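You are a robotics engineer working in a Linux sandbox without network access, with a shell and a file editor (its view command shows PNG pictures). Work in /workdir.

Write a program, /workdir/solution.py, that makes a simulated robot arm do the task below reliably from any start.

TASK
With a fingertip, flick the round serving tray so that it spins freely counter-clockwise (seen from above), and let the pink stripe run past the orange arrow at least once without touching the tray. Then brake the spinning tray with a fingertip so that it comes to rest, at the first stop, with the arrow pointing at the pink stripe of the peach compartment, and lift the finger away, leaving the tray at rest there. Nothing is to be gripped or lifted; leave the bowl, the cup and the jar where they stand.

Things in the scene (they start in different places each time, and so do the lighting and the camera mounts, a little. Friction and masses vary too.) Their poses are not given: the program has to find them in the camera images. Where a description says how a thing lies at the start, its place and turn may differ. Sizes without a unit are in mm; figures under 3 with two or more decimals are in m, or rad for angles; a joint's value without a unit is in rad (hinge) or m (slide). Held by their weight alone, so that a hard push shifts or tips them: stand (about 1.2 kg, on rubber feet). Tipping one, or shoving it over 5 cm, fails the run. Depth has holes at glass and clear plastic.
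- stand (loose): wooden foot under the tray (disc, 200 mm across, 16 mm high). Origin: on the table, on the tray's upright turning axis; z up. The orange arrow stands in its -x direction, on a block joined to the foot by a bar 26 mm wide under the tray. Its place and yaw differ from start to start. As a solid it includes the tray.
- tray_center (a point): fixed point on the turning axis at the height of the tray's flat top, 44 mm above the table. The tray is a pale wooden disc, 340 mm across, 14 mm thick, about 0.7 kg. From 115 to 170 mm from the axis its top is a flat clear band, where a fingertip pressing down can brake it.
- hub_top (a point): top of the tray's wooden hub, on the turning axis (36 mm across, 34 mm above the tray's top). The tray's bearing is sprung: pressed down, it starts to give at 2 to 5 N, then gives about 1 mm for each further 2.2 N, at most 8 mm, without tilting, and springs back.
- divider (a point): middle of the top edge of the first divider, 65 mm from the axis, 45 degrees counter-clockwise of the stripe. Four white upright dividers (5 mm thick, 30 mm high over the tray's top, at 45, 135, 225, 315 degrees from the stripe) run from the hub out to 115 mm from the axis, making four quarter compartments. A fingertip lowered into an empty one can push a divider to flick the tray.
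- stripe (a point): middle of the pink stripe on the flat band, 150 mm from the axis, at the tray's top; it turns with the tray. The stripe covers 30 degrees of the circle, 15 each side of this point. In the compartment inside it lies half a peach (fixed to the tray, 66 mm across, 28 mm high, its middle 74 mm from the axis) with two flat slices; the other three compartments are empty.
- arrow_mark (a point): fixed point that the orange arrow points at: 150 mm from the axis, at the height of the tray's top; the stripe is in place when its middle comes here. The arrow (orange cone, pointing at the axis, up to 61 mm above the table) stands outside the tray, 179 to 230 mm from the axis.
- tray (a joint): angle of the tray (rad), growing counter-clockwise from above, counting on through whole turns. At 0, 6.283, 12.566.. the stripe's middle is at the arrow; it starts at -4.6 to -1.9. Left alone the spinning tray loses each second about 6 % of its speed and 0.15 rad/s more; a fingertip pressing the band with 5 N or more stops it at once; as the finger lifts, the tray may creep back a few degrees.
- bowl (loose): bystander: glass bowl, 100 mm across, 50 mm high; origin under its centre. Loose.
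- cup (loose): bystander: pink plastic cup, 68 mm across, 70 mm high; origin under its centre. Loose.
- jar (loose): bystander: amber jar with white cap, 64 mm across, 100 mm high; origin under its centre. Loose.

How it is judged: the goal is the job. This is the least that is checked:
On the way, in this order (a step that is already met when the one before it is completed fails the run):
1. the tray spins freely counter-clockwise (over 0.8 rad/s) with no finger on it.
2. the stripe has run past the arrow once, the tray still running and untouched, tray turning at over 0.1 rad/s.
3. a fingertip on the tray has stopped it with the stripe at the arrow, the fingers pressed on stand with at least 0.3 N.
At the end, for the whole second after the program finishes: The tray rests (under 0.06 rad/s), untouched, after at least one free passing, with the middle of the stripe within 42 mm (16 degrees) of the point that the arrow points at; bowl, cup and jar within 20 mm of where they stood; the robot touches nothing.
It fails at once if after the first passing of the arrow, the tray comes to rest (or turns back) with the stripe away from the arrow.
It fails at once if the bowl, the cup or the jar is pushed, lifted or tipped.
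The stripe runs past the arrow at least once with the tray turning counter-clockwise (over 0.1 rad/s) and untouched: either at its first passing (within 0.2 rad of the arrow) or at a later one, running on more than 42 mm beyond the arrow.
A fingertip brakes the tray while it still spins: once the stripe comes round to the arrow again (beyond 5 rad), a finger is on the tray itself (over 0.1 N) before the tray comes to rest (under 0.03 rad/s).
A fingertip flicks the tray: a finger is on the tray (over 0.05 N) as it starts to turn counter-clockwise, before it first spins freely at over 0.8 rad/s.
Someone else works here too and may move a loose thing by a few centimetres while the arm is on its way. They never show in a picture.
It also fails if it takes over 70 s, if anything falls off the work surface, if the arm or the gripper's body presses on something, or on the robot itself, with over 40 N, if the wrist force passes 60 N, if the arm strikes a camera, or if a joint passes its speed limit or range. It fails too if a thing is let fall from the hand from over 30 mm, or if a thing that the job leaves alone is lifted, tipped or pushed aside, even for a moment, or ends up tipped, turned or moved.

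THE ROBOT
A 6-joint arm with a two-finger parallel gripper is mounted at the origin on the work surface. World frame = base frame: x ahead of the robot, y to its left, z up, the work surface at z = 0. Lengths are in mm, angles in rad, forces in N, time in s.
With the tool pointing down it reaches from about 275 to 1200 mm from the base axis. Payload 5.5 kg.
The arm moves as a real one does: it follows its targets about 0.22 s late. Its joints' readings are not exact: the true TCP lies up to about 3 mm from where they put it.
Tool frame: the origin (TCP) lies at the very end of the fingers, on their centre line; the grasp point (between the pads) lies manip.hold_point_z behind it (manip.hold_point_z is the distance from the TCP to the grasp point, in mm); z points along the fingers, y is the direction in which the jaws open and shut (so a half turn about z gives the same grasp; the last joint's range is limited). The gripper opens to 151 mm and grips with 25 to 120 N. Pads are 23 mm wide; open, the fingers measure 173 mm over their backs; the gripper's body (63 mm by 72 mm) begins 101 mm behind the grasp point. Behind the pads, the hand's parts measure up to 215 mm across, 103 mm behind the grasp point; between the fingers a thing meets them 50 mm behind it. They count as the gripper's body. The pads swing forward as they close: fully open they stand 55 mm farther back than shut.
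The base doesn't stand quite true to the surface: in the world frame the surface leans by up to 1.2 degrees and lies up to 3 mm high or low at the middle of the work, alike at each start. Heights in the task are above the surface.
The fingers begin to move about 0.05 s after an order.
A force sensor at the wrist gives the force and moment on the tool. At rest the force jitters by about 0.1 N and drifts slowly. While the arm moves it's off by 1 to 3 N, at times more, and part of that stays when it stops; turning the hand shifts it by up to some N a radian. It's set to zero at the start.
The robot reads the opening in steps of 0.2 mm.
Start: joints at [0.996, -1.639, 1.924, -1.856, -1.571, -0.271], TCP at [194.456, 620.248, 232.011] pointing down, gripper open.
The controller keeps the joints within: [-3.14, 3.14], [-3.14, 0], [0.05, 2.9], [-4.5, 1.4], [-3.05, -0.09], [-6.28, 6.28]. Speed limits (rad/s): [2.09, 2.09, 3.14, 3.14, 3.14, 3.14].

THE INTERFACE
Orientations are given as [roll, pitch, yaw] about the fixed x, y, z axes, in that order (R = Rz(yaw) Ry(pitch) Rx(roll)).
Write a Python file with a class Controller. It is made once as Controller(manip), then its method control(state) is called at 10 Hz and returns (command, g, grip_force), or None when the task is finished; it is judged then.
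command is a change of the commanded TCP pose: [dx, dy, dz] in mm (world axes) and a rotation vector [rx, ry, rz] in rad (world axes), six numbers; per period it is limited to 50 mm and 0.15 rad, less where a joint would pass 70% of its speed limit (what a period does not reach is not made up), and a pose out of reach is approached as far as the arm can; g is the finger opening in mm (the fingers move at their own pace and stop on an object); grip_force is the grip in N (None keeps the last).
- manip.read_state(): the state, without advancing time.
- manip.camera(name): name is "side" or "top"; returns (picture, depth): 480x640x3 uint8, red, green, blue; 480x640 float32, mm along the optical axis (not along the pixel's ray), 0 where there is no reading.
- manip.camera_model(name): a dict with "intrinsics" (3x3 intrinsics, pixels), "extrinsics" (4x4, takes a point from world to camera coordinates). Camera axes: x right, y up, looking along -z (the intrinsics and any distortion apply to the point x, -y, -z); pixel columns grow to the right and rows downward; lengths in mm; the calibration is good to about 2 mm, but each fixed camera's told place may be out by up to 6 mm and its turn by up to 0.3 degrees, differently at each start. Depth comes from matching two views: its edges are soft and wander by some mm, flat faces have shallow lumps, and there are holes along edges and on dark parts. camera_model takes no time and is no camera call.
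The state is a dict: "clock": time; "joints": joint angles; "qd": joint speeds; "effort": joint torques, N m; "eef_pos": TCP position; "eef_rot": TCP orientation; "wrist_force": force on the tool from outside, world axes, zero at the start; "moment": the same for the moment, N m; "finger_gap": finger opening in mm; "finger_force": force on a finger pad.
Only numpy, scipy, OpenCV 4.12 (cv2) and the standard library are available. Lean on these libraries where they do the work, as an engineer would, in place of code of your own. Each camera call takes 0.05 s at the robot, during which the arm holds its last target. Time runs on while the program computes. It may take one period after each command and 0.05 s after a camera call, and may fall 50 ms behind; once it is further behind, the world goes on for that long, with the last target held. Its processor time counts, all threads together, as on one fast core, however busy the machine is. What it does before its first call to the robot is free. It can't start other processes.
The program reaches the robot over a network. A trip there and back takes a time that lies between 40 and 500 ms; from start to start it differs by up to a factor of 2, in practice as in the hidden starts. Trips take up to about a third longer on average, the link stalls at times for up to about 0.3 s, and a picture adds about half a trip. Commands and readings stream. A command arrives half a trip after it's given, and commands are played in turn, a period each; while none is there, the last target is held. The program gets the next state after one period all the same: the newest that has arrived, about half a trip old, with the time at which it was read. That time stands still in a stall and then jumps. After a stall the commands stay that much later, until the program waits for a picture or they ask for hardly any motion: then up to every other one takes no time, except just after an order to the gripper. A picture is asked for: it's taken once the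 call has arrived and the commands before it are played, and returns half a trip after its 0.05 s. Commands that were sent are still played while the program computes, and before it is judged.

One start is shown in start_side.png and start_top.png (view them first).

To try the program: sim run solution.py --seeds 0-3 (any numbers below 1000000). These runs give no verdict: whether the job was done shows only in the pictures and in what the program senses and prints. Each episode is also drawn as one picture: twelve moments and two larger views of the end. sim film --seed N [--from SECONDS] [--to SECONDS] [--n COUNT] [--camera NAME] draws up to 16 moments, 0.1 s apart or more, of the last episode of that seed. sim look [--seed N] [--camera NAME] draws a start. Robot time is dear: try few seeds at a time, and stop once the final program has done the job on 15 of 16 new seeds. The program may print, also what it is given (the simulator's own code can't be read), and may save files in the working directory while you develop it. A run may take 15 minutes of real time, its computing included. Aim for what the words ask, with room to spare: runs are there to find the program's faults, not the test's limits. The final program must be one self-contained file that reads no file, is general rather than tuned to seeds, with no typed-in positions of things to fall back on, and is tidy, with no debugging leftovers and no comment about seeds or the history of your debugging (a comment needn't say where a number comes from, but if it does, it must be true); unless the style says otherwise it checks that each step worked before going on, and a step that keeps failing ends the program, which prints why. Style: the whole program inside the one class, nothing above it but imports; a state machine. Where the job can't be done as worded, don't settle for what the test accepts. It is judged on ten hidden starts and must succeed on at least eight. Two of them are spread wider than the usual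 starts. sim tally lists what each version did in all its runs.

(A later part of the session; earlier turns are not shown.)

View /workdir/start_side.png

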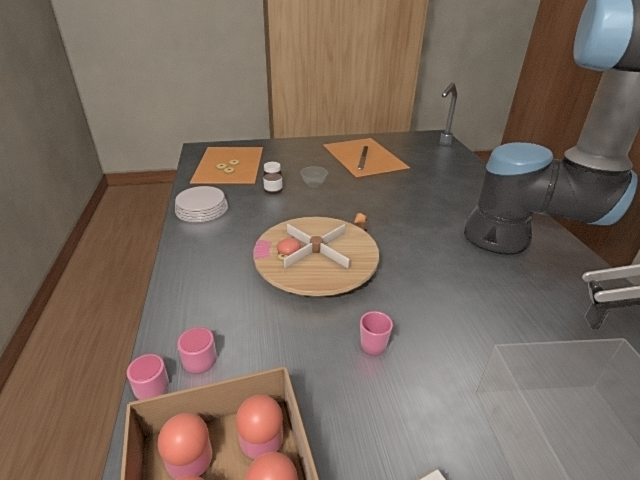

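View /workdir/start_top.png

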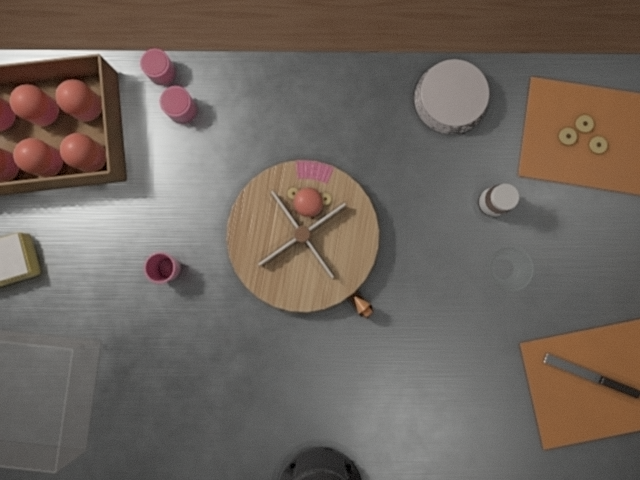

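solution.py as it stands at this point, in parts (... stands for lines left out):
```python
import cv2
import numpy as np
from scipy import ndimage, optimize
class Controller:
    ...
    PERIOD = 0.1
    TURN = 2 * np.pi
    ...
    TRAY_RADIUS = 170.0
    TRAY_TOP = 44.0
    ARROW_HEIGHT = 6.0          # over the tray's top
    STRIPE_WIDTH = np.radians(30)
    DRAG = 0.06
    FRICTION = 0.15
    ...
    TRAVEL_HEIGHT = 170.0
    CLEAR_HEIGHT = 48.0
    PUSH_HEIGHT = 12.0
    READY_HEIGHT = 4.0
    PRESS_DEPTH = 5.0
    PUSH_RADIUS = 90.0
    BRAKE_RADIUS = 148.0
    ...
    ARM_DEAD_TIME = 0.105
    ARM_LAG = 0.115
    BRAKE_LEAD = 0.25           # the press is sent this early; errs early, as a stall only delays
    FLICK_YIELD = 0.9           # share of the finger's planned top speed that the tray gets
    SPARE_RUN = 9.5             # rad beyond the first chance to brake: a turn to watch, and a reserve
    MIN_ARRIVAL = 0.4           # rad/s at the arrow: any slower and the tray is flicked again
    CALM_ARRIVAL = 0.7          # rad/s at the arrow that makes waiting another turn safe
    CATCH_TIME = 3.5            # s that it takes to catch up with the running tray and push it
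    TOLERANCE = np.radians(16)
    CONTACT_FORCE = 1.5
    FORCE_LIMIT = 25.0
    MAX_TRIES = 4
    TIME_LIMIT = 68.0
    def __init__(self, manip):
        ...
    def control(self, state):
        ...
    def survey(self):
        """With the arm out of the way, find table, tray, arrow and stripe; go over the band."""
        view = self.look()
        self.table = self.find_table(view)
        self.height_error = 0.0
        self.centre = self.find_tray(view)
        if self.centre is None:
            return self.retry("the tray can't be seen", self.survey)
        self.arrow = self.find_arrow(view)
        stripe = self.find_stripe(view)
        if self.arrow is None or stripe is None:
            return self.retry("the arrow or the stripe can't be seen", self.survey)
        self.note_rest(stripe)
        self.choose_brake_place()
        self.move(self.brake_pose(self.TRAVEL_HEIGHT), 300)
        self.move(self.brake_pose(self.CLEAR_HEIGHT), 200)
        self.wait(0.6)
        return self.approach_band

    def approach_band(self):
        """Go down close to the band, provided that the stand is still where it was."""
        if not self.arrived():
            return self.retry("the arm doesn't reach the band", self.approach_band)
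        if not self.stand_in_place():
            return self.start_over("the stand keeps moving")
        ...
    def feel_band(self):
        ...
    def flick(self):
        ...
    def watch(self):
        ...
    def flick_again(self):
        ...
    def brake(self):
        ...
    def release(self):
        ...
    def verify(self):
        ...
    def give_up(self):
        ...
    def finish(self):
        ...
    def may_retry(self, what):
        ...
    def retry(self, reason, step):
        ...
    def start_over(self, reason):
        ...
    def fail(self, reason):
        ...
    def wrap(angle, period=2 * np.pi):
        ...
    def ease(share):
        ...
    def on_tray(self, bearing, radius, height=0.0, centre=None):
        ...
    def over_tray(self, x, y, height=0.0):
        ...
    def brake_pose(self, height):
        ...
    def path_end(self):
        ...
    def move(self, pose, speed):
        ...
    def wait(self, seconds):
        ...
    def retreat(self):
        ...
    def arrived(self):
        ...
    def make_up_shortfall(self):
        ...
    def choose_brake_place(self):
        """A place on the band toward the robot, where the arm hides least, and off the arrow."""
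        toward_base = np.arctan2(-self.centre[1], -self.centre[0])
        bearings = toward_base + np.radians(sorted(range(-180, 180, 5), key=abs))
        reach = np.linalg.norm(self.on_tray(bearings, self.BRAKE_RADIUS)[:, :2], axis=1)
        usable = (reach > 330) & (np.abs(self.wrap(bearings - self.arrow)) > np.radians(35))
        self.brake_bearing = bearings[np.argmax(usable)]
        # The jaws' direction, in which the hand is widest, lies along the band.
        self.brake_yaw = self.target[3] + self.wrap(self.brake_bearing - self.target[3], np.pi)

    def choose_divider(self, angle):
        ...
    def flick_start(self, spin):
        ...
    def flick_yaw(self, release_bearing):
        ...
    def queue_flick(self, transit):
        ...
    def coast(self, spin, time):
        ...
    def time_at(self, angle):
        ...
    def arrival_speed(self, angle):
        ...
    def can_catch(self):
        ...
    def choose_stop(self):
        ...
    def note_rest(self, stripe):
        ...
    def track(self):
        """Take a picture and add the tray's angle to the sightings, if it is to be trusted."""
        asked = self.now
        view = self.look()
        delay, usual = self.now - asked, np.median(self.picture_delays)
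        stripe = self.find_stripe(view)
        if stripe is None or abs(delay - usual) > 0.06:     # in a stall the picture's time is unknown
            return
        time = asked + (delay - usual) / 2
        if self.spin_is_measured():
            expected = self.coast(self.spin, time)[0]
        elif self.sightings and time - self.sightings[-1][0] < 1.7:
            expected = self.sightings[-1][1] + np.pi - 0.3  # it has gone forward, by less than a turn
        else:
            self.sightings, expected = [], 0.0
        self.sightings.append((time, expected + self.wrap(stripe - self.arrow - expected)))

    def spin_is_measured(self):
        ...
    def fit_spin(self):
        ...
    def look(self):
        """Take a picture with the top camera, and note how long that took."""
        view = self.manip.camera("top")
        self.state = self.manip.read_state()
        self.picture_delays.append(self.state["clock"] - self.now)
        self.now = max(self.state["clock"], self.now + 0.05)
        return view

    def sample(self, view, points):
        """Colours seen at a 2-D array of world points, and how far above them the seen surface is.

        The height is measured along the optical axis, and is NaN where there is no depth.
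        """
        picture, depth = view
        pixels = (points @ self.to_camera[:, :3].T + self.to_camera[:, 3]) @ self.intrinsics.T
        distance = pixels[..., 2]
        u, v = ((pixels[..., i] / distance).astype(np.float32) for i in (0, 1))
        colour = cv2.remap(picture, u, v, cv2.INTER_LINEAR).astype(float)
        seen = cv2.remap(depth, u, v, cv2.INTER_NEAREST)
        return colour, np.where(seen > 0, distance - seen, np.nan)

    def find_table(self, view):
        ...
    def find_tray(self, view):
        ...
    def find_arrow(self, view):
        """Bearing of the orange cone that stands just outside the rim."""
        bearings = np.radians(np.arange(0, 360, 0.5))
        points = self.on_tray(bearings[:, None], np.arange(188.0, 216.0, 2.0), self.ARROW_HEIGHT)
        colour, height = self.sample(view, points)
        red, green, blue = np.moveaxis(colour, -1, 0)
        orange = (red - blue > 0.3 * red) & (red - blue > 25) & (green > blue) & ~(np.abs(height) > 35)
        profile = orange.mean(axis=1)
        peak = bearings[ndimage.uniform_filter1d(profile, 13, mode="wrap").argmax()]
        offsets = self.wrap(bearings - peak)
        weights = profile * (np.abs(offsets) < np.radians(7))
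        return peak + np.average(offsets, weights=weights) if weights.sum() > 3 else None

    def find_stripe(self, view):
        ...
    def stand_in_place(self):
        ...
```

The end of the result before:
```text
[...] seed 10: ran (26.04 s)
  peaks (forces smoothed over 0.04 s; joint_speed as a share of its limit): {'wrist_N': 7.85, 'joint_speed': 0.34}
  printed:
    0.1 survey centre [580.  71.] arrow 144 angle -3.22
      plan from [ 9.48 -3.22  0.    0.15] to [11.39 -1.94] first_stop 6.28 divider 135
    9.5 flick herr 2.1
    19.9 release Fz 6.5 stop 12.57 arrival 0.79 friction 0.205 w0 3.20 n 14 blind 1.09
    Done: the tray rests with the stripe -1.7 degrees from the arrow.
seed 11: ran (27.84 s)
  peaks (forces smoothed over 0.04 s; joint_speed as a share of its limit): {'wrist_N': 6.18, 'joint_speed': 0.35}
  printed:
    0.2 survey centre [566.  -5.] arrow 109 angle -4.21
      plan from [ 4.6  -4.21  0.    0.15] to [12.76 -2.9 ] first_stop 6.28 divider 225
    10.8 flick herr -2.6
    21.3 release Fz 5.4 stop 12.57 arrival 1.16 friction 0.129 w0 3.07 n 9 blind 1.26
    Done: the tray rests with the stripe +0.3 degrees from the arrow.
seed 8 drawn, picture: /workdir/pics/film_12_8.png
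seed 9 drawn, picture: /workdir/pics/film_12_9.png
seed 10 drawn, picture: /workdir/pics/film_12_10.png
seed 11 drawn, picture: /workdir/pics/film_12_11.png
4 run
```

```bash
cd /workdir; python3 - <<'E'
import pickle,glob,numpy as np,cv2
np.set_printoptions(precision=2,suppress=True,linewidth=180)
from solution import Controller as C
for f in sorted(glob.glob('dev/run_*.pkl'))[5:]:
    R=pickle.load(open(f,'rb')); print(f,R['centre'],R['plans'][-1][1])
    s=np.array(R['fits'][-1][2]); print(' t',s[:,0]); print(' a',s[:,1]); print('  res',np.round(s[:,1]-C.__new__(C).coast(R['fits'][-1][1],s[:,0])[0],3).tolist())
    W=[v for v in R['views'] if v[2]=='watch']; print(' pics',len(W), np.array([v[1]-v[0] for v in W]))
    if abs(R['centre'][1]-153)<2:
        v=[x[3][0][100:420,130:480,::-1] for x in W][:15]
        v+=[v[0]*0]*(15-len(v)); cv2.imwrite('/workdir/pics/m.png',np.vstack([np.hstack(v[i:i+5]) for i in(0,5,10)]))
E
```

View /workdir/pics/m.png

```text
dev/run_17992165918.pkl [589.07 153.14] (11.155000000000001, np.float64(-3.0675766782460707))
 t [15.2  15.56 15.9 ]
 a [1.31 1.49 1.65]
  res [0.001, -0.002, 0.001]
 pics 9 [0.33 0.23 0.26 0.23 0.22 0.23 0.28 0.24 0.22]
dev/run_17992166361.pkl [ 600.53 -118.51] (19.0467, np.float64(6.3800132940693794))
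 t [21.3  21.63 21.97 22.3  23.29 23.62 23.95 24.28 24.59 24.94 25.27]
 a [13.62 14.61 15.54 16.46 19.   19.79 20.58 21.29 21.99 22.66 23.31]
  res [0.013, 0.006, -0.014, -0.012, -0.008, -0.008, 0.015, 0.009, 0.029, -0.017, -0.005]
 pics 18 [0.27 0.42 0.22 0.23 0.26 0.22 0.23 0.23 0.23 0.22 0.24 0.21 0.24 0.22 0.22 0.22 0.22 0.23]
dev/run_17992167395.pkl [580.11  71.24] (11.388300000000001, np.float64(-1.9437161118823616))
 t [13.3  13.62 13.91 14.2  15.32 15.6  15.87 16.15 16.44 16.74 17.02 17.29 17.58 17.86]
 a [ 3.71  4.36  5.05  5.7   7.93  8.42  8.88  9.33  9.77 10.2  10.56 10.91 11.23 11.56]
  res [0.099, -0.03, -0.01, -0.01, 0.01, -0.001, 0.001, 0.005, 0.007, 0.005, -0.002, 0.001, -0.011, -0.002]
 pics 17 [0.23 0.19 0.17 0.18 0.17 0.18 0.17 0.18 0.18 0.17 0.18 0.2  0.2  0.16 0.18 0.18 0.18]
dev/run_17992167565.pkl [566.02  -4.8 ] (12.755, np.float64(-2.896159022257712))
 t [14.66 15.45 15.79 16.14 16.49 17.56 17.91 18.25 19.1 ]
 a [ 2.32  4.22  4.99  5.76  6.45  8.5   9.09  9.64 10.96]
  res [-0.007, 0.009, 0.0, 0.021, -0.02, 0.004, -0.007, -0.012, 0.011]
 pics 13 [0.22 0.34 0.23 0.26 0.23 0.26 0.25 0.26 0.24 0.23 0.24 0.37 0.27]
dev/run_17992167594.pkl [559.79  52.89] (20.28, np.float64(-1.0121600834164237))
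 t [22.9  23.21 23.52 23.82 24.13 24.44 24.72]
 a [ 6.54  7.27  8.    8.72  9.35 10.01 10.6 ]
  res [0.008, -0.006, -0.007, 0.014, -0.019, 0.001, 0.006]
 pics 9 [0.31 0.19 0.21 0.2  0.22 0.18 0.22 0.19 0.18]
dev/run_17992167668.pkl [633.12 -44.18] (18.988300000000002, np.float64(-1.3975458281043929))
 t [20.91 22.2  22.51 22.82 23.14 23.46 23.76 24.07 24.4 ]
 a [ 4.01  6.88  7.51  8.1   8.67  9.23  9.7  10.19 10.65]
  res [-0.002, -0.009, 0.009, 0.008, -0.002, 0.002, -0.006, 0.004, -0.004]
 pics 13 [0.25 0.21 0.22 0.22 0.19 0.22 0.2  0.25 0.19 0.2  0.22 0.2  0.22]
```

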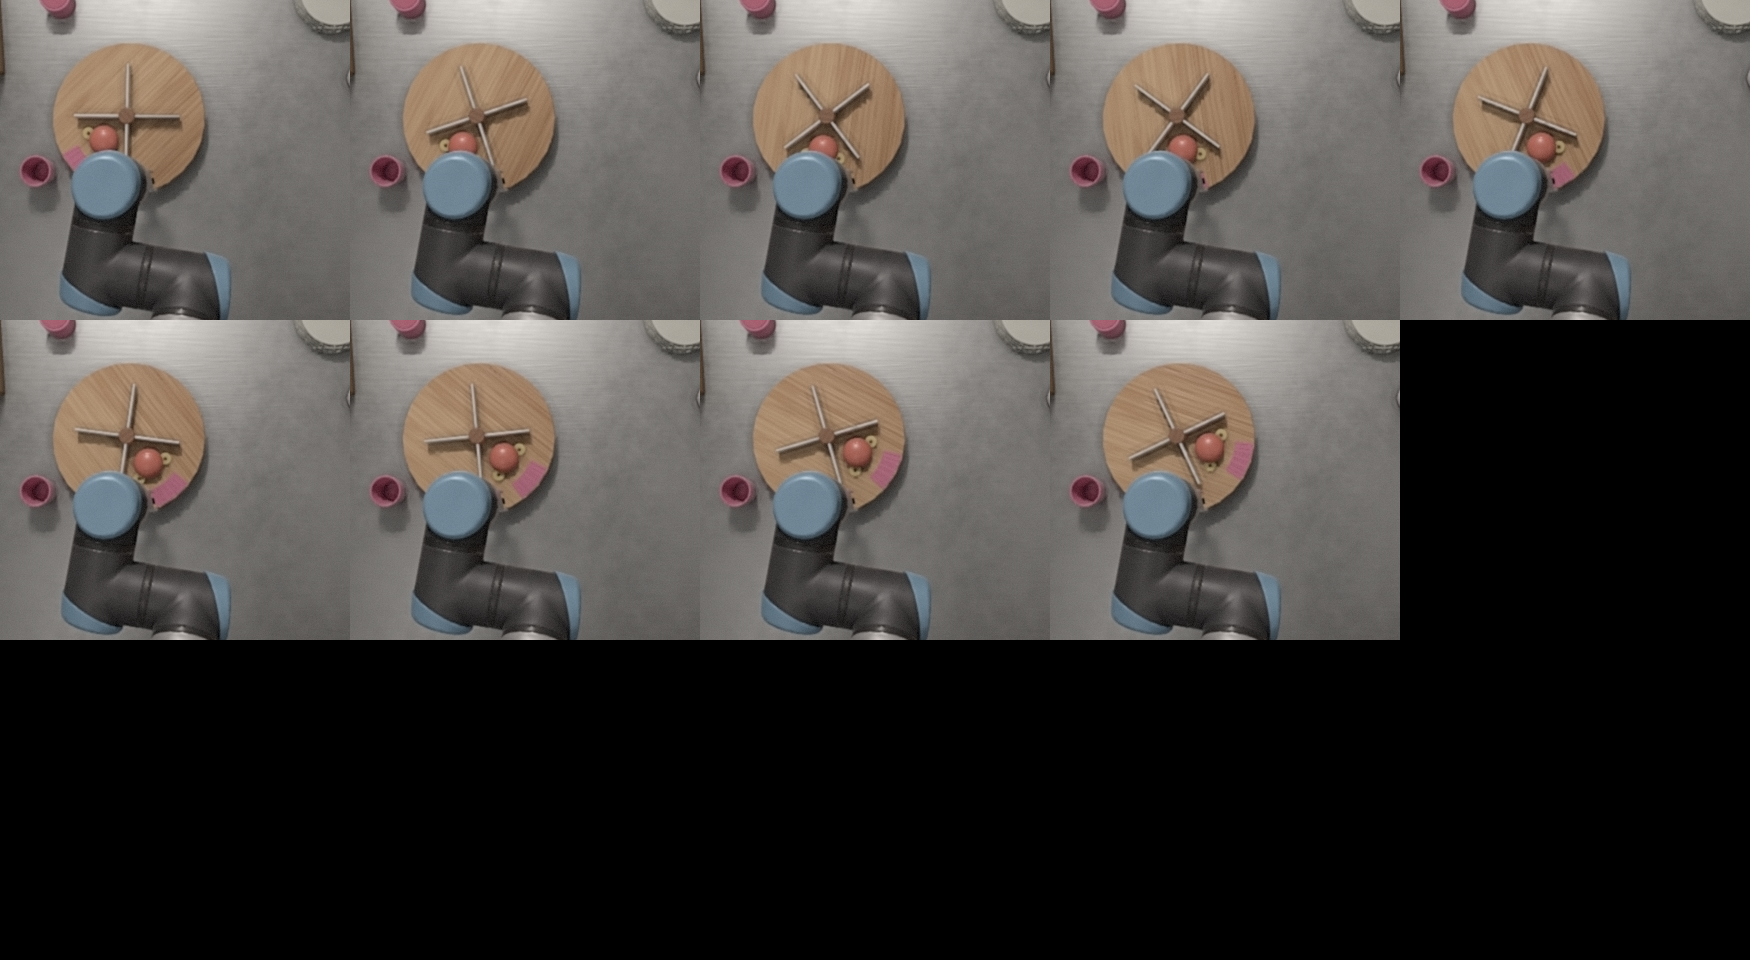

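```bash
cd /workdir; python3 - <<'E'
import pickle,glob,numpy as np
np.set_printoptions(precision=3,suppress=True,linewidth=180)
from solution import Controller as C
rows=[]
for f in sorted(glob.glob('dev/run_*.pkl')):
    R=pickle.load(open(f,'rb'))
    class M:
        def camera_model(s,n): return R['cm']
        def read_state(s): return R['log'][0][3]
    c=C(M()); c.table,c.centre,c.arrow=R['table'],R['centre'],R['arrow']; sp=R['fits'][-1][1]
    if len(R['fits'][-1][2])<7: continue
    u=np.percentile(R['delays'],35); print('usual',u)
    for i,(a,b,n,v) in enumerate([x for x in R['views'] if x[2]=='watch' and x[0]>R['plans'][-1][1][0]]):
        s=c.find_stripe(v)
        if s is None: continue
        an,w=c.coast(sp,a); rows.append((b-a-u,c.wrap(s-c.arrow-an)/w,i))
r=np.array(sorted(rows)); print(r[:6].T); print(r[-22:].T); k=abs(r[:,0])<.04; print(np.polyfit(r[k,0],r[k,1],1),r[k,1].std())
E
```

```text
usual 0.17499999999999877
usual 0.22499999999999787
usual 0.1750000000000007
usual 0.24118499999999835
usual 0.19162500000000104
usual 0.2053949999999949
[[-0.017 -0.017 -0.016 -0.016 -0.014 -0.014]
 [-0.016 -0.014 -0.007 -0.    -0.015 -0.009]
 [ 7.    13.     0.     2.     4.     8.   ]]
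[[ 0.008  0.008  0.008  0.011  0.017  0.017  0.017  0.017  0.017  0.017  0.017  0.02   0.025  0.025  0.025  0.025  0.033  0.045  0.045  0.058  0.1    0.134]
 [-0.002  0.009  0.002  0.005  0.001  0.005  0.012 -0.012  0.002  0.009 -0.002  0.009  0.013  0.012 -0.003  0.018  0.008  0.018  0.015  0.052  0.009  0.133]
 [16.    13.     2.     5.     8.     2.     2.     1.    15.     3.     5.    10.    11.    12.     6.    12.     4.     0.     7.     0.     1.    11.   ]]
[ 0.371 -0.002] 0.007279486417274533
```

```bash
cd /workdir; python3 - <<'E'
s=open('solution.py').read()
def rep(a,b):
    global s
    assert s.count(a)==1,(s.count(a),a); s=s.replace(a,b)
rep("np.median(self.picture_delays)","np.percentile(self.picture_delays, 35)")
rep("abs(delay - usual) > 0.06:     #","delay - usual > 0.04:          #")
rep("the arm hides least, and off the arrow.","the arm hides least; off arrow and dividers.")
rep('''        usable = (reach > 330) & (np.abs(self.wrap(bearings - self.arrow)) > np.radians(35))
''','''        from_arrow = self.wrap(bearings - self.arrow)
        from_divider = self.wrap(from_arrow - self.spin[1] - np.pi / 4, np.pi / 2)
        usable = (reach > 330) & (np.abs(from_arrow) > np.radians(35)) & (np.abs(from_divider) > np.radians(15))
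''')
open('solution.py','w').write(s)
import pickle,glob,numpy as np
for f in sorted(glob.glob('dev/run_*.pkl')):
    R=pickle.load(open(f,'rb'))
    for c,t in (((499,-130),3.1),((565,-26),2.1),((560,53),3.6),((633,-44),3.5)):
        if np.abs(R['centre']-c).max()<2:
            l=min(R['log'],key=lambda l:abs(l[3]['clock']-t)); p=l[3]['eef_pos']
            print(t,p.round(),np.linalg.norm(p-[*c,0]).round(),'check at',[round(v[0],1) for v in R['views'] if v[2]=='approach_band'])
E
sed -n 1,330p solution.py
```

```text
3.1 [343. -86. 126.] 206.0 check at [3.6, 10.6]
2.1 [411.  66. 213.] 279.0 check at [3.4, 10.0]
3.6 [404.  29. 116.] 196.0 check at [4.2, 11.4]
3.5 [505. -26. 140.] 191.0 check at [4.1, 11.9]
import cv2
import numpy as np
from scipy import ndimage, optimize


class Controller:
    """Flicks the serving tray, watches it spin, and brakes it with the stripe at the arrow.

    A state machine. Each state is a method that checks what the state before it did, may queue
    a path of waypoints (x, y, z, yaw; one per period) and returns the next state, which runs
    once that path has been sent.

    A "bearing" is a direction about the tray's axis in the world frame. The "angle" of the tray
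    is the stripe's bearing less the arrow's, counted on through whole turns. Times are readings
    of the state's clock at the moment something is sent: pictures and commands cross the same
    link, so its delay drops out between them.
    """

    PERIOD = 0.1
    TURN = 2 * np.pi

    # The tray (mm), and its nominal loss of speed: DRAG * speed + FRICTION each second.
    TRAY_RADIUS = 170.0
    TRAY_TOP = 44.0
    ARROW_HEIGHT = 6.0          # over the tray's top
    STRIPE_WIDTH = np.radians(30)
    DRAG = 0.06
    FRICTION = 0.15

    # Fingertip heights over the tray's top, and distances from its axis (mm).
    TRAVEL_HEIGHT = 170.0
    CLEAR_HEIGHT = 48.0
    PUSH_HEIGHT = 12.0
    READY_HEIGHT = 4.0
    PRESS_DEPTH = 5.0
    PUSH_RADIUS = 90.0
    BRAKE_RADIUS = 148.0

    # The arm follows its targets like a dead time and then a first-order lag (s).
    ARM_DEAD_TIME = 0.105
    ARM_LAG = 0.115
    BRAKE_LEAD = 0.25           # the press is sent this early; errs early, as a stall only delays
    FLICK_YIELD = 0.9           # share of the finger's planned top speed that the tray gets

    SPARE_RUN = 9.5             # rad beyond the first chance to brake: a turn to watch, and a reserve
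    MIN_ARRIVAL = 0.4           # rad/s at the arrow: any slower and the tray is flicked again
    CALM_ARRIVAL = 0.7          # rad/s at the arrow that makes waiting another turn safe
    CATCH_TIME = 3.5            # s that it takes to catch up with the running tray and push it
    TOLERANCE = np.radians(16)
    CONTACT_FORCE = 1.5
    FORCE_LIMIT = 25.0
    MAX_TRIES = 4
    TIME_LIMIT = 68.0

    def __init__(self, manip):
        cv2.setNumThreads(1)
        self.manip = manip
        model = manip.camera_model("top")
        self.intrinsics = np.array(model["intrinsics"], float)
        self.to_camera = np.diag([1.0, -1.0, -1.0]) @ np.array(model["extrinsics"], float)[:3]

        self.state = manip.read_state()
        self.now = self.state["clock"] - self.PERIOD
        self.target = np.append(self.state["eef_pos"], self.state["eef_rot"][2])
        self.lookout = self.target.copy()
        self.path = []
        self.last_order = self.now  # when the target last changed
        self.step = self.survey
        self.tries = {}

        self.table = None           # z = table @ (x, y, 1)
        self.centre = None
        self.arrow = None           # bearing
        self.height_error = 0.0     # tray's top as felt less as seen
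        self.brake_bearing = None
        self.brake_yaw = None
        self.idle_force = None
        self.last_free_z = None
        self.divider = None         # bearing of the divider to push, from the stripe's
        self.spin = None            # (time, angle, speed, friction)
        self.let_go = None          # planned (time, angle) at the end of the flick
        self.first_stop = None      # least angle at which the tray may be braked
        self.press_time = None
        self.sightings = []         # (time, angle)
        self.picture_delays = []

    def control(self, state):
        self.state = state
        self.now = max(state["clock"], self.now + self.PERIOD)   # the clock stands still in a stall
        if self.step not in (self.give_up, self.finish):
            if np.linalg.norm(state["wrist_force"]) > self.FORCE_LIMIT:
                self.step = self.fail("the finger ran into something")
            elif self.now > self.TIME_LIMIT:
                self.step = self.fail("out of time")
        if not self.path:
            self.step = self.step()
            if self.step is None:
                return None
        waypoint = self.path.pop(0) if self.path else self.target
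        change = waypoint - self.target
        self.target = waypoint
        if change.any():
            self.last_order = self.now
        return np.array([*change[:3], 0.0, 0.0, change[3]]), 0.0, 40.0

    # ------------------------------------------------------------------ states

    def survey(self):
        """With the arm out of the way, find table, tray, arrow and stripe; go over the band."""
        view = self.look()
        self.table = self.find_table(view)
        self.height_error = 0.0
        self.centre = self.find_tray(view)
        if self.centre is None:
            return self.retry("the tray can't be seen", self.survey)
        self.arrow = self.find_arrow(view)
        stripe = self.find_stripe(view)
        if self.arrow is None or stripe is None:
            return self.retry("the arrow or the stripe can't be seen", self.survey)
        self.note_rest(stripe)
        self.choose_brake_place()
        self.move(self.brake_pose(self.TRAVEL_HEIGHT), 300)
        self.move(self.brake_pose(self.CLEAR_HEIGHT), 200)
        self.wait(0.6)
        return self.approach_band

    def approach_band(self):
        """Go down close to the band, provided that the stand is still where it was."""
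        if not self.arrived():
            return self.retry("the arm doesn't reach the band", self.approach_band)
        if not self.stand_in_place():
            return self.start_over("the stand keeps moving")
        self.move(self.brake_pose(12.0), 100)
        self.wait(0.6)
        self.idle_force = None
        return self.feel_band

    def feel_band(self):
        """Creep down until the band is felt, which gives its height as the arm reads it."""
        z, force = self.state["eef_pos"][2], self.state["wrist_force"][2]
        if self.idle_force is None:
            self.idle_force, self.last_free_z = force, z
        if force - self.idle_force > self.CONTACT_FORCE:
            self.height_error += (z + self.last_free_z) / 2 - self.brake_pose(0.0)[2]
            self.move(self.brake_pose(self.READY_HEIGHT), 15)
            self.move(self.brake_pose(self.CLEAR_HEIGHT), 150)
            self.divider = self.choose_divider(self.spin[1])
            self.move(self.flick_start(self.spin), 200)
            self.wait(0.6)
            return self.flick
        if z < self.brake_pose(-15.0)[2]:
            return self.start_over("the band can't be felt")
        self.last_free_z = z
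        self.path.append(self.target - [0.0, 0.0, 0.7, 0.0])
        return self.feel_band

    def flick(self):
        """From above an empty compartment, take a last look and flick the resting tray."""
        if not self.arrived():
            return self.retry("the arm doesn't reach the compartment", self.flick)
        angle = self.spin[1]
        if not self.stand_in_place() or abs(self.spin[1] - angle) > 0.15:
            return self.start_over("the stand or the tray keeps moving")
        self.queue_flick(transit=0.0)
        return self.watch

    def watch(self):
        """Track the spinning tray, and decide when to brake it or whether to flick it again."""
        self.track()
        if not self.spin_is_measured():
            if self.now - self.let_go[0] > 8.0:
                return self.start_over("the stripe can't be followed")
            return self.watch
        self.fit_spin()
        stop = self.choose_stop()
        if stop is None:
            return self.flick_again
        self.press_time = self.time_at(stop) - self.BRAKE_LEAD
        if self.press_time - self.now < 0.8:
            return self.brake
        self.make_up_shortfall()
        return self.watch

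    def flick_again(self):
        """The tray won't come round to the arrow: speed it up, or start anew if it stops short of it."""
        if not self.may_retry("flick"):
            return self.fail("the flick keeps being too weak")
        if not self.can_catch():
            if self.coast(self.spin, np.inf)[0] > -0.2:
                return self.fail("the tray is running out past the arrow, too slow to be caught")
            return self.start_over("the flick keeps being too weak")
        self.move(self.brake_pose(self.CLEAR_HEIGHT), 200)
        self.divider = self.choose_divider(self.coast(self.spin, self.now + 2.0)[0])
        self.queue_flick(transit=1.0)
        return self.watch

    def brake(self):
        """Wait for the moment and press; sharing the stroke between two periods times it finely."""
        periods = max(0.0, (self.press_time - self.now) / self.PERIOD)
        if periods >= 1:
            return self.brake
        self.idle_force = self.state["wrist_force"][2]
        pressed = self.brake_pose(-self.PRESS_DEPTH)
        self.path += [self.target + (pressed - self.target) * (1 - periods), pressed]
        self.wait(1.0)
        return self.release

    def release(self):
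        """Check that the finger is pressing, lift it gently and clear the view."""
        if self.state["wrist_force"][2] - self.idle_force < self.CONTACT_FORCE:
            if not self.may_retry("press"):
                return self.fail("the finger isn't pressing on the band")
            self.path.append(self.target - [0.0, 0.0, 1.0, 0.0])
            self.wait(0.5)
            return self.release
        self.move(self.brake_pose(self.READY_HEIGHT), 8)
        self.retreat()
        return self.verify

    def verify(self):
        """Check that the tray rests with the stripe at the arrow."""
        first = self.find_stripe(self.look())
        second = self.find_stripe(self.look())
        if first is None or second is None:
            return self.retry("the stripe can't be seen after braking", self.verify)
        if abs(self.wrap(second - first)) > 0.03:
            return self.retry("the tray still turns after braking", self.verify)
        miss = self.wrap(second - self.arrow)
        verdict = "Done" if abs(miss) < self.TOLERANCE else "Failed"
        print(f"{verdict}: the tray rests with the stripe {np.degrees(miss):+.1f} degrees from the arrow.")
        return None

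    def give_up(self):
        """Lift the finger clear of the tray."""
        self.move(self.target + [0.0, 0.0, 60.0, 0.0], 150)
        return self.finish

    def finish(self):
        return None

    # ------------------------------------------------------------------ failures

    def may_retry(self, what):
        self.tries[what] = self.tries.get(what, 0) + 1
        return self.tries[what] < self.MAX_TRIES

    def retry(self, reason, step):
        if not self.may_retry(reason):
            return self.fail(reason)
        self.wait(0.4)
        return step

    def start_over(self, reason):
        if not self.may_retry(reason):
            return self.fail(reason)
        self.retreat()
        return self.survey

    def fail(self, reason):
        print(f"Failed: {reason}.")
        self.path = []
        return self.give_up

    # ------------------------------------------------------------------ motion

    @staticmethod
    def wrap(angle, period=2 * np.pi):
        return (angle + period / 2) % period - period / 2

    @staticmethod
    def ease(share):
        """Smooth rise from 0 to 1, at most 1.5 times as steep as its mean."""
        share = np.clip(share, 0.0, 1.0)
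        return share * share * (3 - 2 * share)

    def on_tray(self, bearing, radius, height=0.0, centre=None):
        """World points from polar coordinates about the tray's axis; the arguments broadcast."""
        centre = self.centre if centre is None else centre
        return self.over_tray(centre[0] + radius * np.cos(bearing),
                              centre[1] + radius * np.sin(bearing), height)

    def over_tray(self, x, y, height=0.0):
        z = self.table[0] * x + self.table[1] * y + self.table[2] + self.TRAY_TOP + height
        return np.stack(np.broadcast_arrays(x, y, z), axis=-1)

    def brake_pose(self, height):
        point = self.on_tray(self.brake_bearing, self.BRAKE_RADIUS, height + self.height_error)
        return np.append(point, self.brake_yaw)

    def path_end(self):
        return self.path[-1] if self.path else self.target

    def move(self, pose, speed):
        """Queue a move at the given mean speed (mm/s). It bends round the base, to stay within reach."""
        start, end = (np.array([np.hypot(x, y), np.arctan2(y, x), z, yaw])
                      for x, y, z, yaw in (self.path_end(), pose))
        change = end - start
        length = np.linalg.norm(change[:3] * [1.0, (start[0] + end[0]) / 2, 1.0])
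        count = max(2, int(np.ceil(max(length / speed, abs(change[3]) / 0.9) / self.PERIOD)))
        for share in np.arange(1, count + 1) / count:
            reach, heading, z, yaw = start + change * (share + self.ease(share)) / 2
            self.path.append(np.array([reach * np.cos(heading), reach * np.sin(heading), z, yaw]))

    def wait(self, seconds):
        self.path += [self.path_end()] * int(round(seconds / self.PERIOD))

    def retreat(self):
        """Go straight up, and then to where the arm hides nothing of the tray."""
        self.move(np.array([*self.path_end()[:2], self.lookout[2], self.path_end()[3]]), 250)
        self.move(np.append(self.lookout[:3], self.path_end()[3]), 300)
        self.wait(0.3)

    def arrived(self):
        self.make_up_shortfall()
        return not self.path and np.linalg.norm(self.state["eef_pos"] - self.target[:3]) < 3.0

    def make_up_shortfall(self):
        """If the arm has settled away from its target, as after a clipped command, queue the rest."""
        settled = self.state["clock"] - self.last_order > 1.2
        if settled and np.linalg.norm(self.state["eef_pos"] - self.target[:3]) > 1.0:
            goal, self.target = self.target, np.append(self.state["eef_pos"], self.target[3])
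            self.move(goal, 100)

    def choose_brake_place(self):
        """A place on the band toward the robot, where the arm hides least; off arrow and dividers."""
        toward_base = np.arctan2(-self.centre[1], -self.centre[0])
        bearings = toward_base + np.radians(sorted(range(-180, 180, 5), key=abs))
        reach = np.linalg.norm(self.on_tray(bearings, self.BRAKE_RADIUS)[:, :2], axis=1)
        from_arrow = self.wrap(bearings - self.arrow)
        from_divider = self.wrap(from_arrow - self.spin[1] - np.pi / 4, np.pi / 2)
```

```bash
cd /workdir; python3 - <<'E'
s=open('solution.py').read()
def rep(a,b):
    global s
    assert s.count(a)==1,(s.count(a),a); s=s.replace(a,b)
rep("self.brake_pose(12.0), 100","self.brake_pose(self.FEEL_RANGE), 100")
rep("self.brake_pose(-15.0)","self.brake_pose(-self.FEEL_RANGE)")
rep("    PUSH_HEIGHT =","    FEEL_RANGE = 16.0           # the band is felt for within this of its seen height\n    PUSH_HEIGHT =")
rep("if self.press_time - self.now < 0.8:","if self.press_time - self.now < self.usual_delay() + 0.6:   # no time for another picture")
rep("np.percentile(self.picture_delays, 35)","self.usual_delay()")
rep("    def sample(self",'''    def usual_delay(self):
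        """How long a picture takes when the link doesn't stall."""
        return np.percentile(self.picture_delays, 35)

    def sample(self''')
rep('''        profile = orange.mean(axis=1)
        peak = bearings[ndimage.uniform_filter1d(profile, 13, mode="wrap").argmax()]
''','''        vividness = (orange * (red - blue)).mean(axis=1)
        peak = bearings[ndimage.uniform_filter1d(vividness, 13, mode="wrap").argmax()]
''')
rep("weights = profile * (","weights = orange.mean(axis=1) * (")
rep("# the press is sent this early; errs early, as a stall only delays","# s from sending the press to the stop; errs early, as a stall only delays")
rep("    # The arm follows its targets like a dead time and then a first-order lag (s).\n","    # Response of the arm, which follows its targets like a dead time and a first-order lag (s).\n")
open('solution.py','w').write(s)
import pickle,glob,numpy as np
from scipy import ndimage
from solution import Controller as C
for f in sorted(glob.glob('dev/run_*.pkl')):
    R=pickle.load(open(f,'rb'))
    class M:
        def camera_model(s,n): return R['cm']
        def read_state(s): return R['log'][0][3]
    c=C(M()); c.table,c.centre=R['table'],R['centre']; v=[x for x in R['views'] if x[2]=='survey'][-1][3]
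    b=np.radians(np.arange(0,360,.5)); col,h=c.sample(v,c.on_tray(b[:,None],np.arange(188.,216,2),6)); r,g,bl=np.moveaxis(col,-1,0)
    o=(r-bl>.3*r)&(r-bl>25)&(g>bl)&~(abs(h)>35); p=ndimage.uniform_filter1d((o*(r-bl)).mean(1),13,mode='wrap'); a=c.find_arrow(v)
    col,h=c.sample(v,c.on_tray(b[:,None],np.arange(138.,162,3))); r,g,bl=col.mean(1).T; pk=(r+bl-2*g)/(r+g+bl+30); pk-=np.median(pk)
    print('arrow %.1f vs %.1f  score %.0f runner-up %.0f  weight %.1f  pink %.2f'%(np.degrees(a),np.degrees(R['arrow']),p.max(),p[abs(c.wrap(b-a))>.25].max(),o.mean(1).sum(),ndimage.uniform_filter1d(pk,60,mode='wrap').max()))
E
sim run solution.py --seeds 100-105
```

```text
arrow 273.3 vs 273.3  score 70 runner-up 0  weight 15.2  pink 0.19
arrow 116.9 vs 116.9  score 78 runner-up 0  weight 16.1  pink 0.17
arrow 151.2 vs 151.2  score 56 runner-up 0  weight 15.1  pink 0.20
arrow 98.9 vs 98.9  score 62 runner-up 0  weight 14.6  pink 0.19
arrow 203.8 vs 203.8  score 65 runner-up 0  weight 13.3  pink 0.19
arrow 157.8 vs 157.8  score 63 runner-up 0  weight 14.3  pink 0.17
arrow 170.5 vs 170.5  score 51 runner-up 0  weight 14.2  pink 0.17
arrow 143.6 vs 143.6  score 50 runner-up 0  weight 12.9  pink 0.19
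arrow 108.7 vs 108.7  score 73 runner-up 0  weight 13.9  pink 0.18
arrow 222.4 vs 222.4  score 55 runner-up 0  weight 13.3  pink 0.19
arrow 230.0 vs 230.0  score 72 runner-up 0  weight 15.6  pink 0.18
seed 100: ran (27.02 s)
  peaks (forces smoothed over 0.04 s; joint_speed as a share of its limit): {'wrist_N': 6.62, 'joint_speed': 0.33}
  printed:
    Done: the tray rests with the stripe -4.1 degrees from the arrow.
seed 101: ran (28.07 s)
  peaks (forces smoothed over 0.04 s; joint_speed as a share of its limit): {'wrist_N': 6.82, 'joint_speed': 0.46}
  printed:
    Done: the tray rests with the stripe +3.5 degrees from the arrow.
seed 102: ran (32.05 s)
  peaks (forces smoothed over 0.04 s; joint_speed as a share of its limit): {'wrist_N': 6.57, 'joint_speed': 0.35}; upsets: ['stand was moved 26 mm at 3.0 s']
  printed:
    Done: the tray rests with the stripe +2.6 degrees from the arrow.
seed 103: ran (35.47 s)
  peaks (forces smoothed over 0.04 s; joint_speed as a share of its limit): {'wrist_N': 6.1, 'joint_speed': 0.38}; upsets: ['stand was moved 18 mm at 3.3 s']
  printed:
    Done: the tray rests with the stripe -1.2 degrees from the arrow.
seed 104: ran (28.72 s)
  peaks (forces smoothed over 0.04 s; joint_speed as a share of its limit): {'wrist_N': 6.4, 'joint_speed': 0.33}
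  printed:
    Done: the tray rests with the stripe -0.7 degrees from the arrow.
seed 105: ran (35.77 s)
  peaks (forces smoothed over 0.04 s; joint_speed as a share of its limit): {'wrist_N': 6.78, 'joint_speed': 0.33}; upsets: ['stand was moved 29 mm at 3.3 s']
  printed:
    Done: the tray rests with the stripe -0.1 degrees from the arrow.
seed 100 drawn, picture: /workdir/pics/film_18_100.png
seed 101 drawn, picture: /workdir/pics/film_18_101.png
seed 102 drawn, picture: /workdir/pics/film_18_102.png
seed 103 drawn, picture: /workdir/pics/film_18_103.png
seed 104 drawn, picture: /workdir/pics/film_18_104.png
seed 105 drawn, picture: /workdir/pics/film_18_105.png
6 run
```

```bash
cd /workdir; sim run solution.py --seeds 106-115 | grep -v drawn; python3 - <<'E'
import cv2,glob,numpy as np
ims=[]
for s in range(100,116):
    im=cv2.imread(sorted(glob.glob(f'pics/film_*_{s}.png'))[-1])[675:1125,0:600][60:400,70:540].copy()
    cv2.putText(im,str(s),(5,20),0,.7,(0,255,255),2); ims.append(im)
cv2.imwrite('pics/m.png',np.vstack([np.hstack(ims[i:i+4]) for i in range(0,16,4)]))
E
```

View /workdir/pics/m.png

```text
seed 106: ran (25.97 s)
  peaks (forces smoothed over 0.04 s; joint_speed as a share of its limit): {'wrist_N': 7.39, 'joint_speed': 0.43}
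  printed:
    Done: the tray rests with the stripe +2.7 degrees from the arrow.
seed 107: ran (42.84 s)
  peaks (forces smoothed over 0.04 s; joint_speed as a share of its limit): {'wrist_N': 8.04, 'joint_speed': 0.42}
  printed:
    Done: the tray rests with the stripe -5.0 degrees from the arrow.
seed 108: ran (36.11 s)
  peaks (forces smoothed over 0.04 s; joint_speed as a share of its limit): {'wrist_N': 6.11, 'joint_speed': 0.34}; upsets: ['stand was moved 27 mm at 3.1 s']
  printed:
    Done: the tray rests with the stripe -1.2 degrees from the arrow.
seed 109: ran (28.17 s)
  peaks (forces smoothed over 0.04 s; joint_speed as a share of its limit): {'wrist_N': 7.09, 'joint_speed': 0.34}
  printed:
    Done: the tray rests with the stripe -5.2 degrees from the arrow.
seed 110: ran (23.85 s)
  peaks (forces smoothed over 0.04 s; joint_speed as a share of its limit): {'wrist_N': 6.74, 'joint_speed': 0.42}
  printed:
    Done: the tray rests with the stripe -0.7 degrees from the arrow.
seed 111: ran (27.64 s)
  peaks (forces smoothed over 0.04 s; joint_speed as a share of its limit): {'wrist_N': 6.85, 'joint_speed': 0.38}
  printed:
    Done: the tray rests with the stripe -0.5 degrees from the arrow.
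seed 112: ran (28.17 s)
  peaks (forces smoothed over 0.04 s; joint_speed as a share of its limit): {'wrist_N': 6.42, 'joint_speed': 0.34}
  printed:
    Done: the tray rests with the stripe -1.6 degrees from the arrow.
seed 113: ran (25.35 s)
  peaks (forces smoothed over 0.04 s; joint_speed as a share of its limit): {'wrist_N': 7.69, 'joint_speed': 0.34}
  printed:
    Done: the tray rests with the stripe -4.6 degrees from the arrow.
seed 114: ran (24.69 s)
  peaks (forces smoothed over 0.04 s; joint_speed as a share of its limit): {'wrist_N': 6.13, 'joint_speed': 0.38}
  printed:
    Done: the tray rests with the stripe +1.6 degrees from the arrow.
seed 115: ran (27.49 s)
  peaks (forces smoothed over 0.04 s; joint_speed as a share of its limit): {'wrist_N': 6.23, 'joint_speed': 0.42}
  printed:
    Done: the tray rests with the stripe -1.4 degrees from the arrow.
10 run
```

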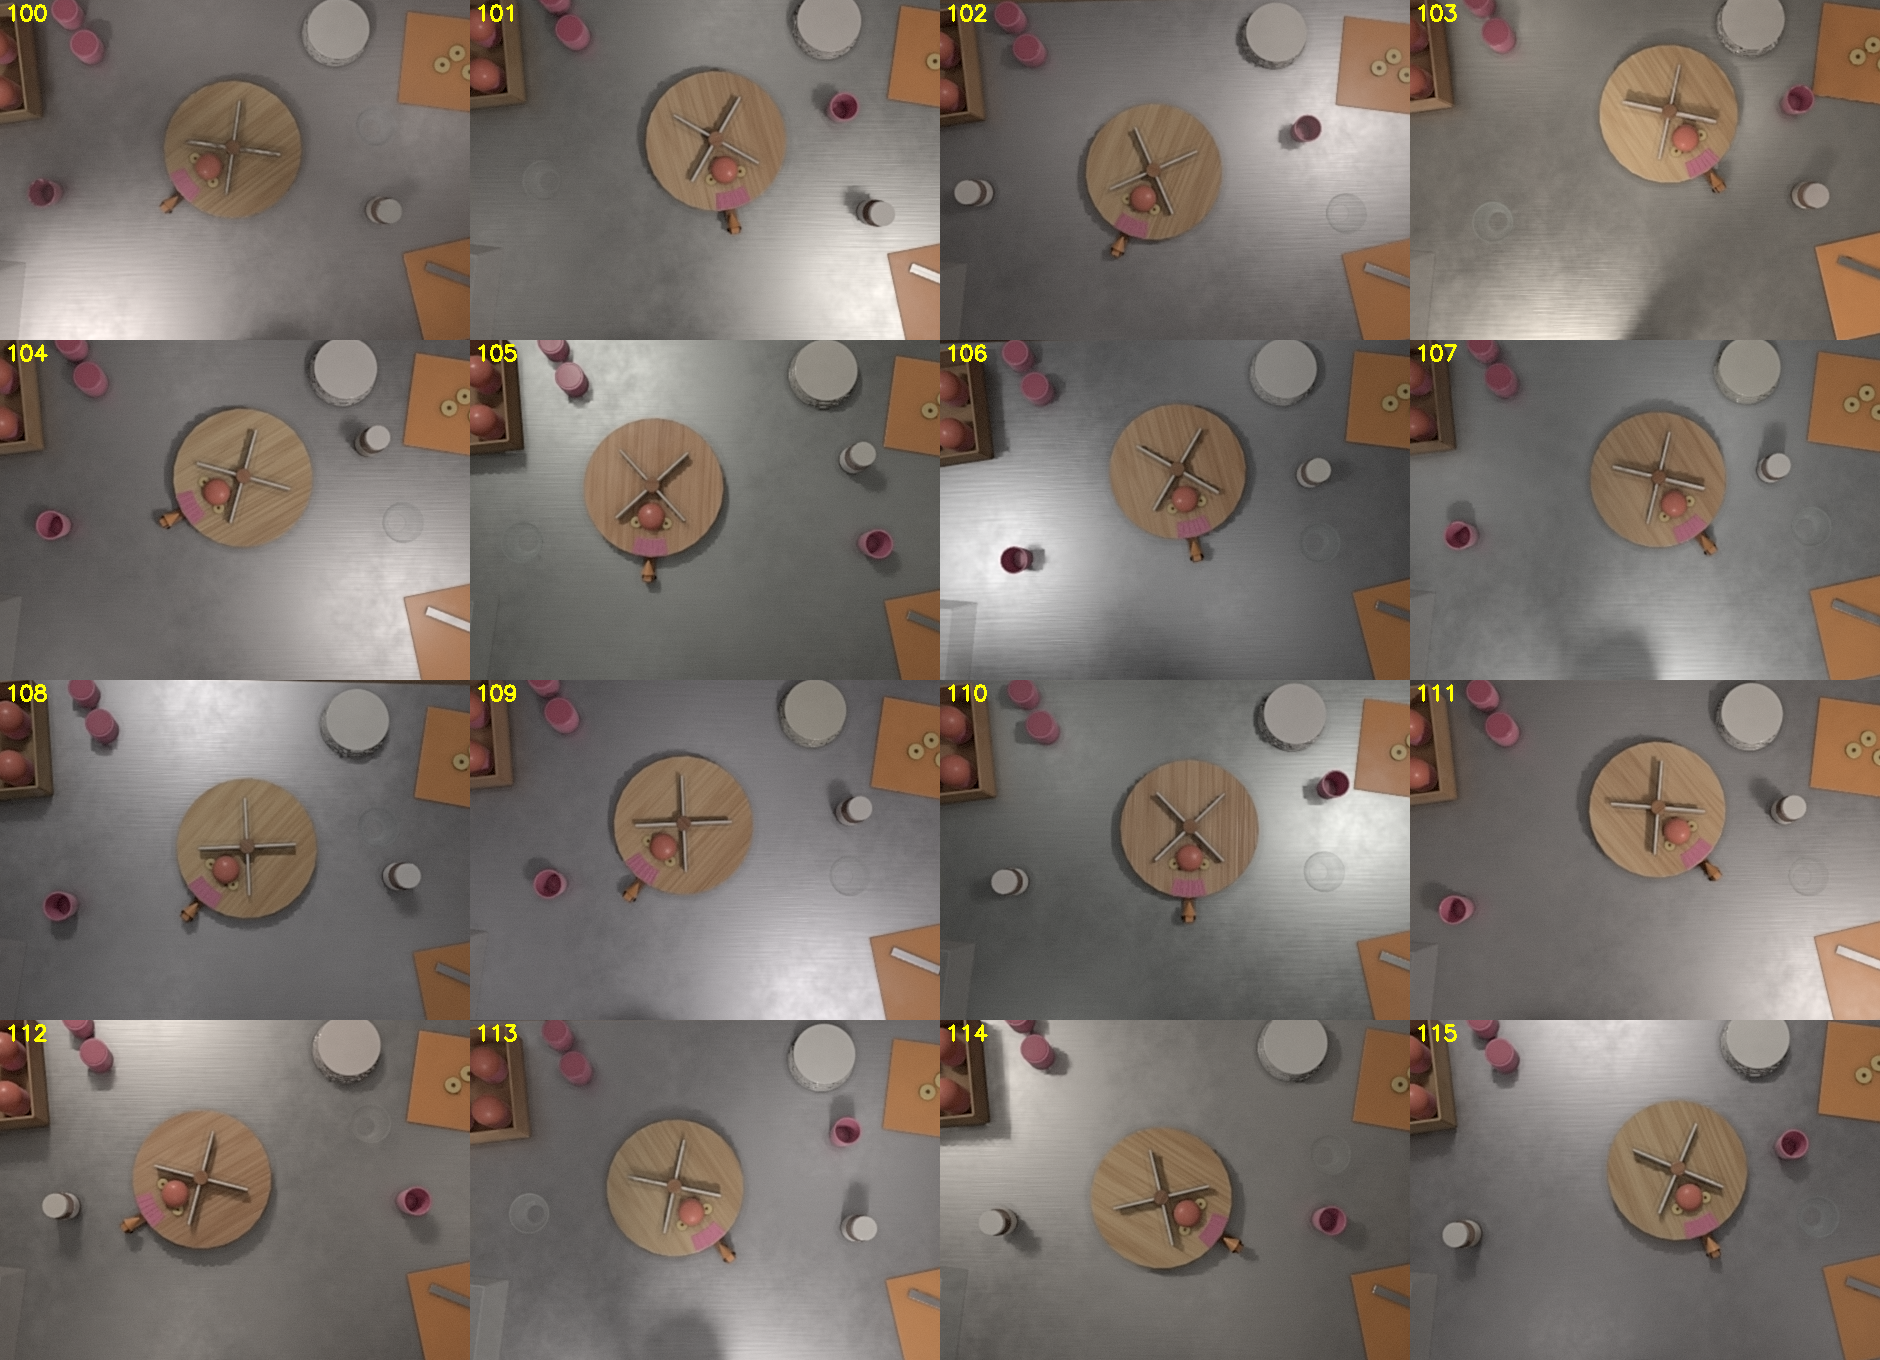

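```bash
cd /workdir; sim film --seed 107 --from 3 --to 40.5 --n 16 --camera top; sim tally
```

```text
picture: /workdir/pics/part_1_107.png
version 1, dev/probe.py: 1 runs, on seeds 1; peak wrist force 2 N, highest fall 0 mm, largest shift of a thing to be left alone 0 mm
version 2, dev/logged.py: 1 runs, on seeds 1; peak wrist force 6 N, highest fall 0 mm, largest shift of a thing to be left alone 0 mm
version 3, dev/logged.py: 4 runs, on seeds 2-5; peak wrist force 7 N, highest fall 0 mm, largest shift of a thing to be left alone 0 mm
version 4, dev/logged_weak.py: 2 runs, on seeds 6-7; peak wrist force 6 N, highest fall 0 mm, largest shift of a thing to be left alone 0 mm
version 5, dev/logged.py: 4 runs, on seeds 8-11; peak wrist force 8 N, highest fall 0 mm, largest shift of a thing to be left alone 0 mm
version 6, solution.py as it stands: 16 runs, on seeds 100-115; peak wrist force 8 N, highest fall 0 mm, largest shift of a thing to be left alone 0 mm
```

View /workdir/pics/part_1_107.png

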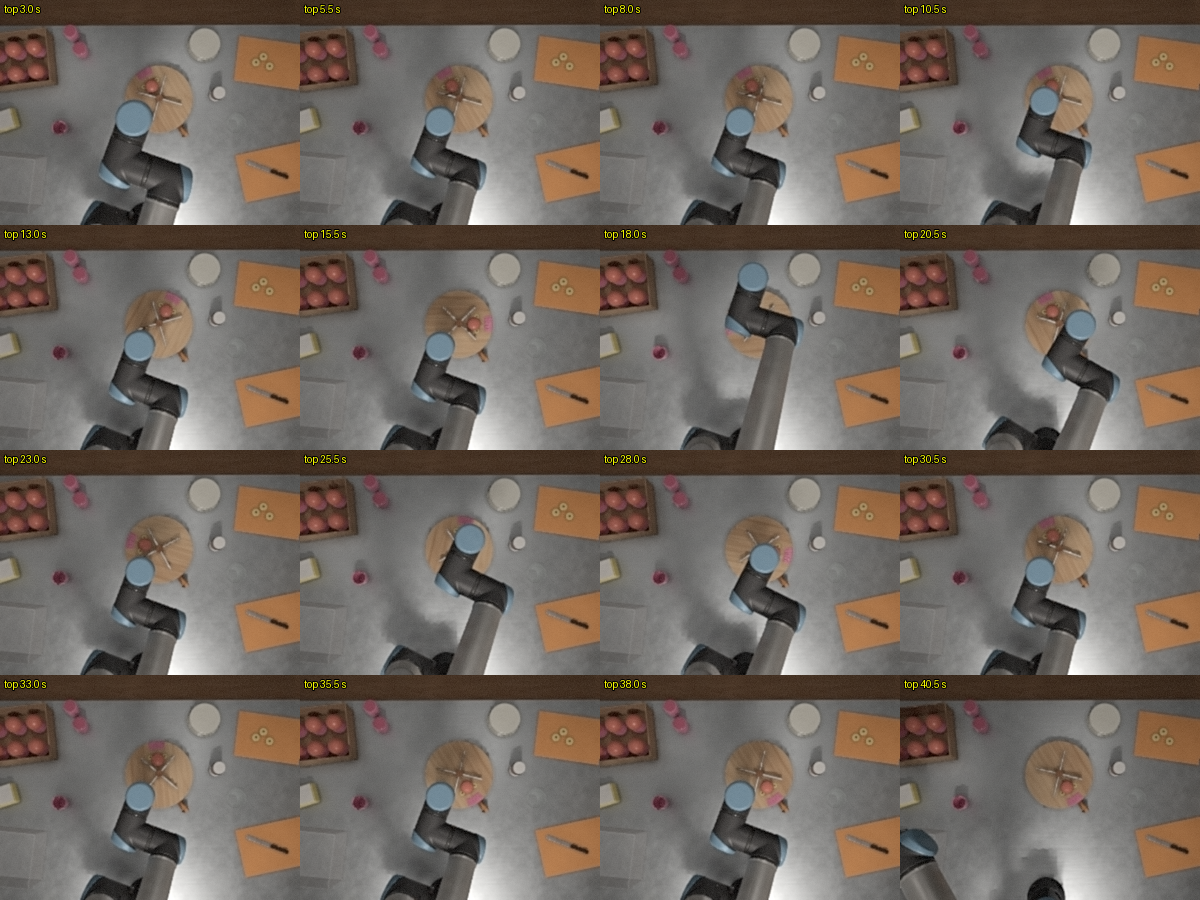

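```bash
cd /workdir; cat solution.py dev/tail.py > dev/logged.py; sim run dev/logged.py --seeds 107; python3 - <<'E'
import pickle,glob,numpy as np
np.set_printoptions(precision=2,suppress=True,linewidth=180)
from solution import Controller as C
R=pickle.load(open(sorted(glob.glob('dev/run_*.pkl'))[-1],'rb'))
class M:
    def camera_model(s,n): return R['cm']
    def read_state(s): return R['log'][0][3]
c=C(M()); c.table,c.centre,c.arrow=R['table'],R['centre'],R['arrow']
for a,b,n,v in R['views']:
    s=c.find_stripe(v); print(n,round(a,2),round(b-a,2),None if s is None else round((s-c.arrow)%6.283,2))
for t,sp,si in R['fits']: print(round(t,2),np.array(sp),len(si),'end',round(c.coast(sp,np.inf)[0],2))
print([(round(l[2],1),round(l[2]-l[3]['clock'],2)) for l in R['log'] if l[1] and l[2]-l[3]['clock']>0.055])
E
```

```text
seed 107: stopped at 41.54 s: the program stopped with an error, or used up its computing time (41.54 s)
  peaks (forces smoothed over 0.04 s; joint_speed as a share of its limit): {'wrist_N': 8.04, 'joint_speed': 0.42}
  printed:
    Traceback (most recent call last):
      File "/workdir/dev/logged.py", line 611, in control
        pickle.dump(dict(log=s.log,views=s.views,fits=s.fits,plans=s.plans,cm=s.manip.camera_model('top'),centre=s.centre,arrow=s.arrow,table=s.table,delays=s.picture_delays,herr=s.height_error),open('/workdir/dev/run_%d.pkl'%int(time.time()*10),'wb'))
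        ~~~~~~~~~~~^^^^^^^^^^^^^^^^^^^^^^^^^^^^^^^^^^^^^^^^^^^^^^^^^^^^^^^^^^^^^^^^^^^^^^^^^^^^^^^^^^^^^^^^^^^^^^^^^^^^^^^^^^^^^^^^^^^^^^^^^^^^^^^^^^^^^^^^^^^^^^^^^^^^^^^^^^^^^^^^^^^^^^^^^^^^^^^^^^^^^^^^^^^^^^^^^^^^^^^^^^^^^^^^^^^^^^^^^^^^^^^^^^^^^^^^^
    OSError: [Errno 27] File too large
    0.2 survey centre [608. -72.] arrow 216 angle -3.26
      plan from [ 9.57 -3.26  0.    0.15] to [11.48 -1.98] first_stop 6.28 divider 135
    9.6 flick herr 3.3
      plan from [16.23  8.53  1.45  0.19] to [19.76 13.18] first_stop 25.13 divider 315
    16.6 flick_again 
      plan from [24.2  25.4   1.9   0.21] to [27.71 31.28] first_stop 37.70 divider 315
    24.5 flick_again 
    36.1 release Fz 6.8 stop 50.27 arrival 1.25 friction 0.206 w0 3.92 n 10 blind 2.06
    Done: the tray rests with the stripe -5.0 degrees from the arrow.
seed 107 drawn, picture: /workdir/pics/film_29_107.png
1 run
Traceback (most recent call last):
  File "<stdin>", line 4, in <module>
_pickle.UnpicklingError: pickle data was truncated
```

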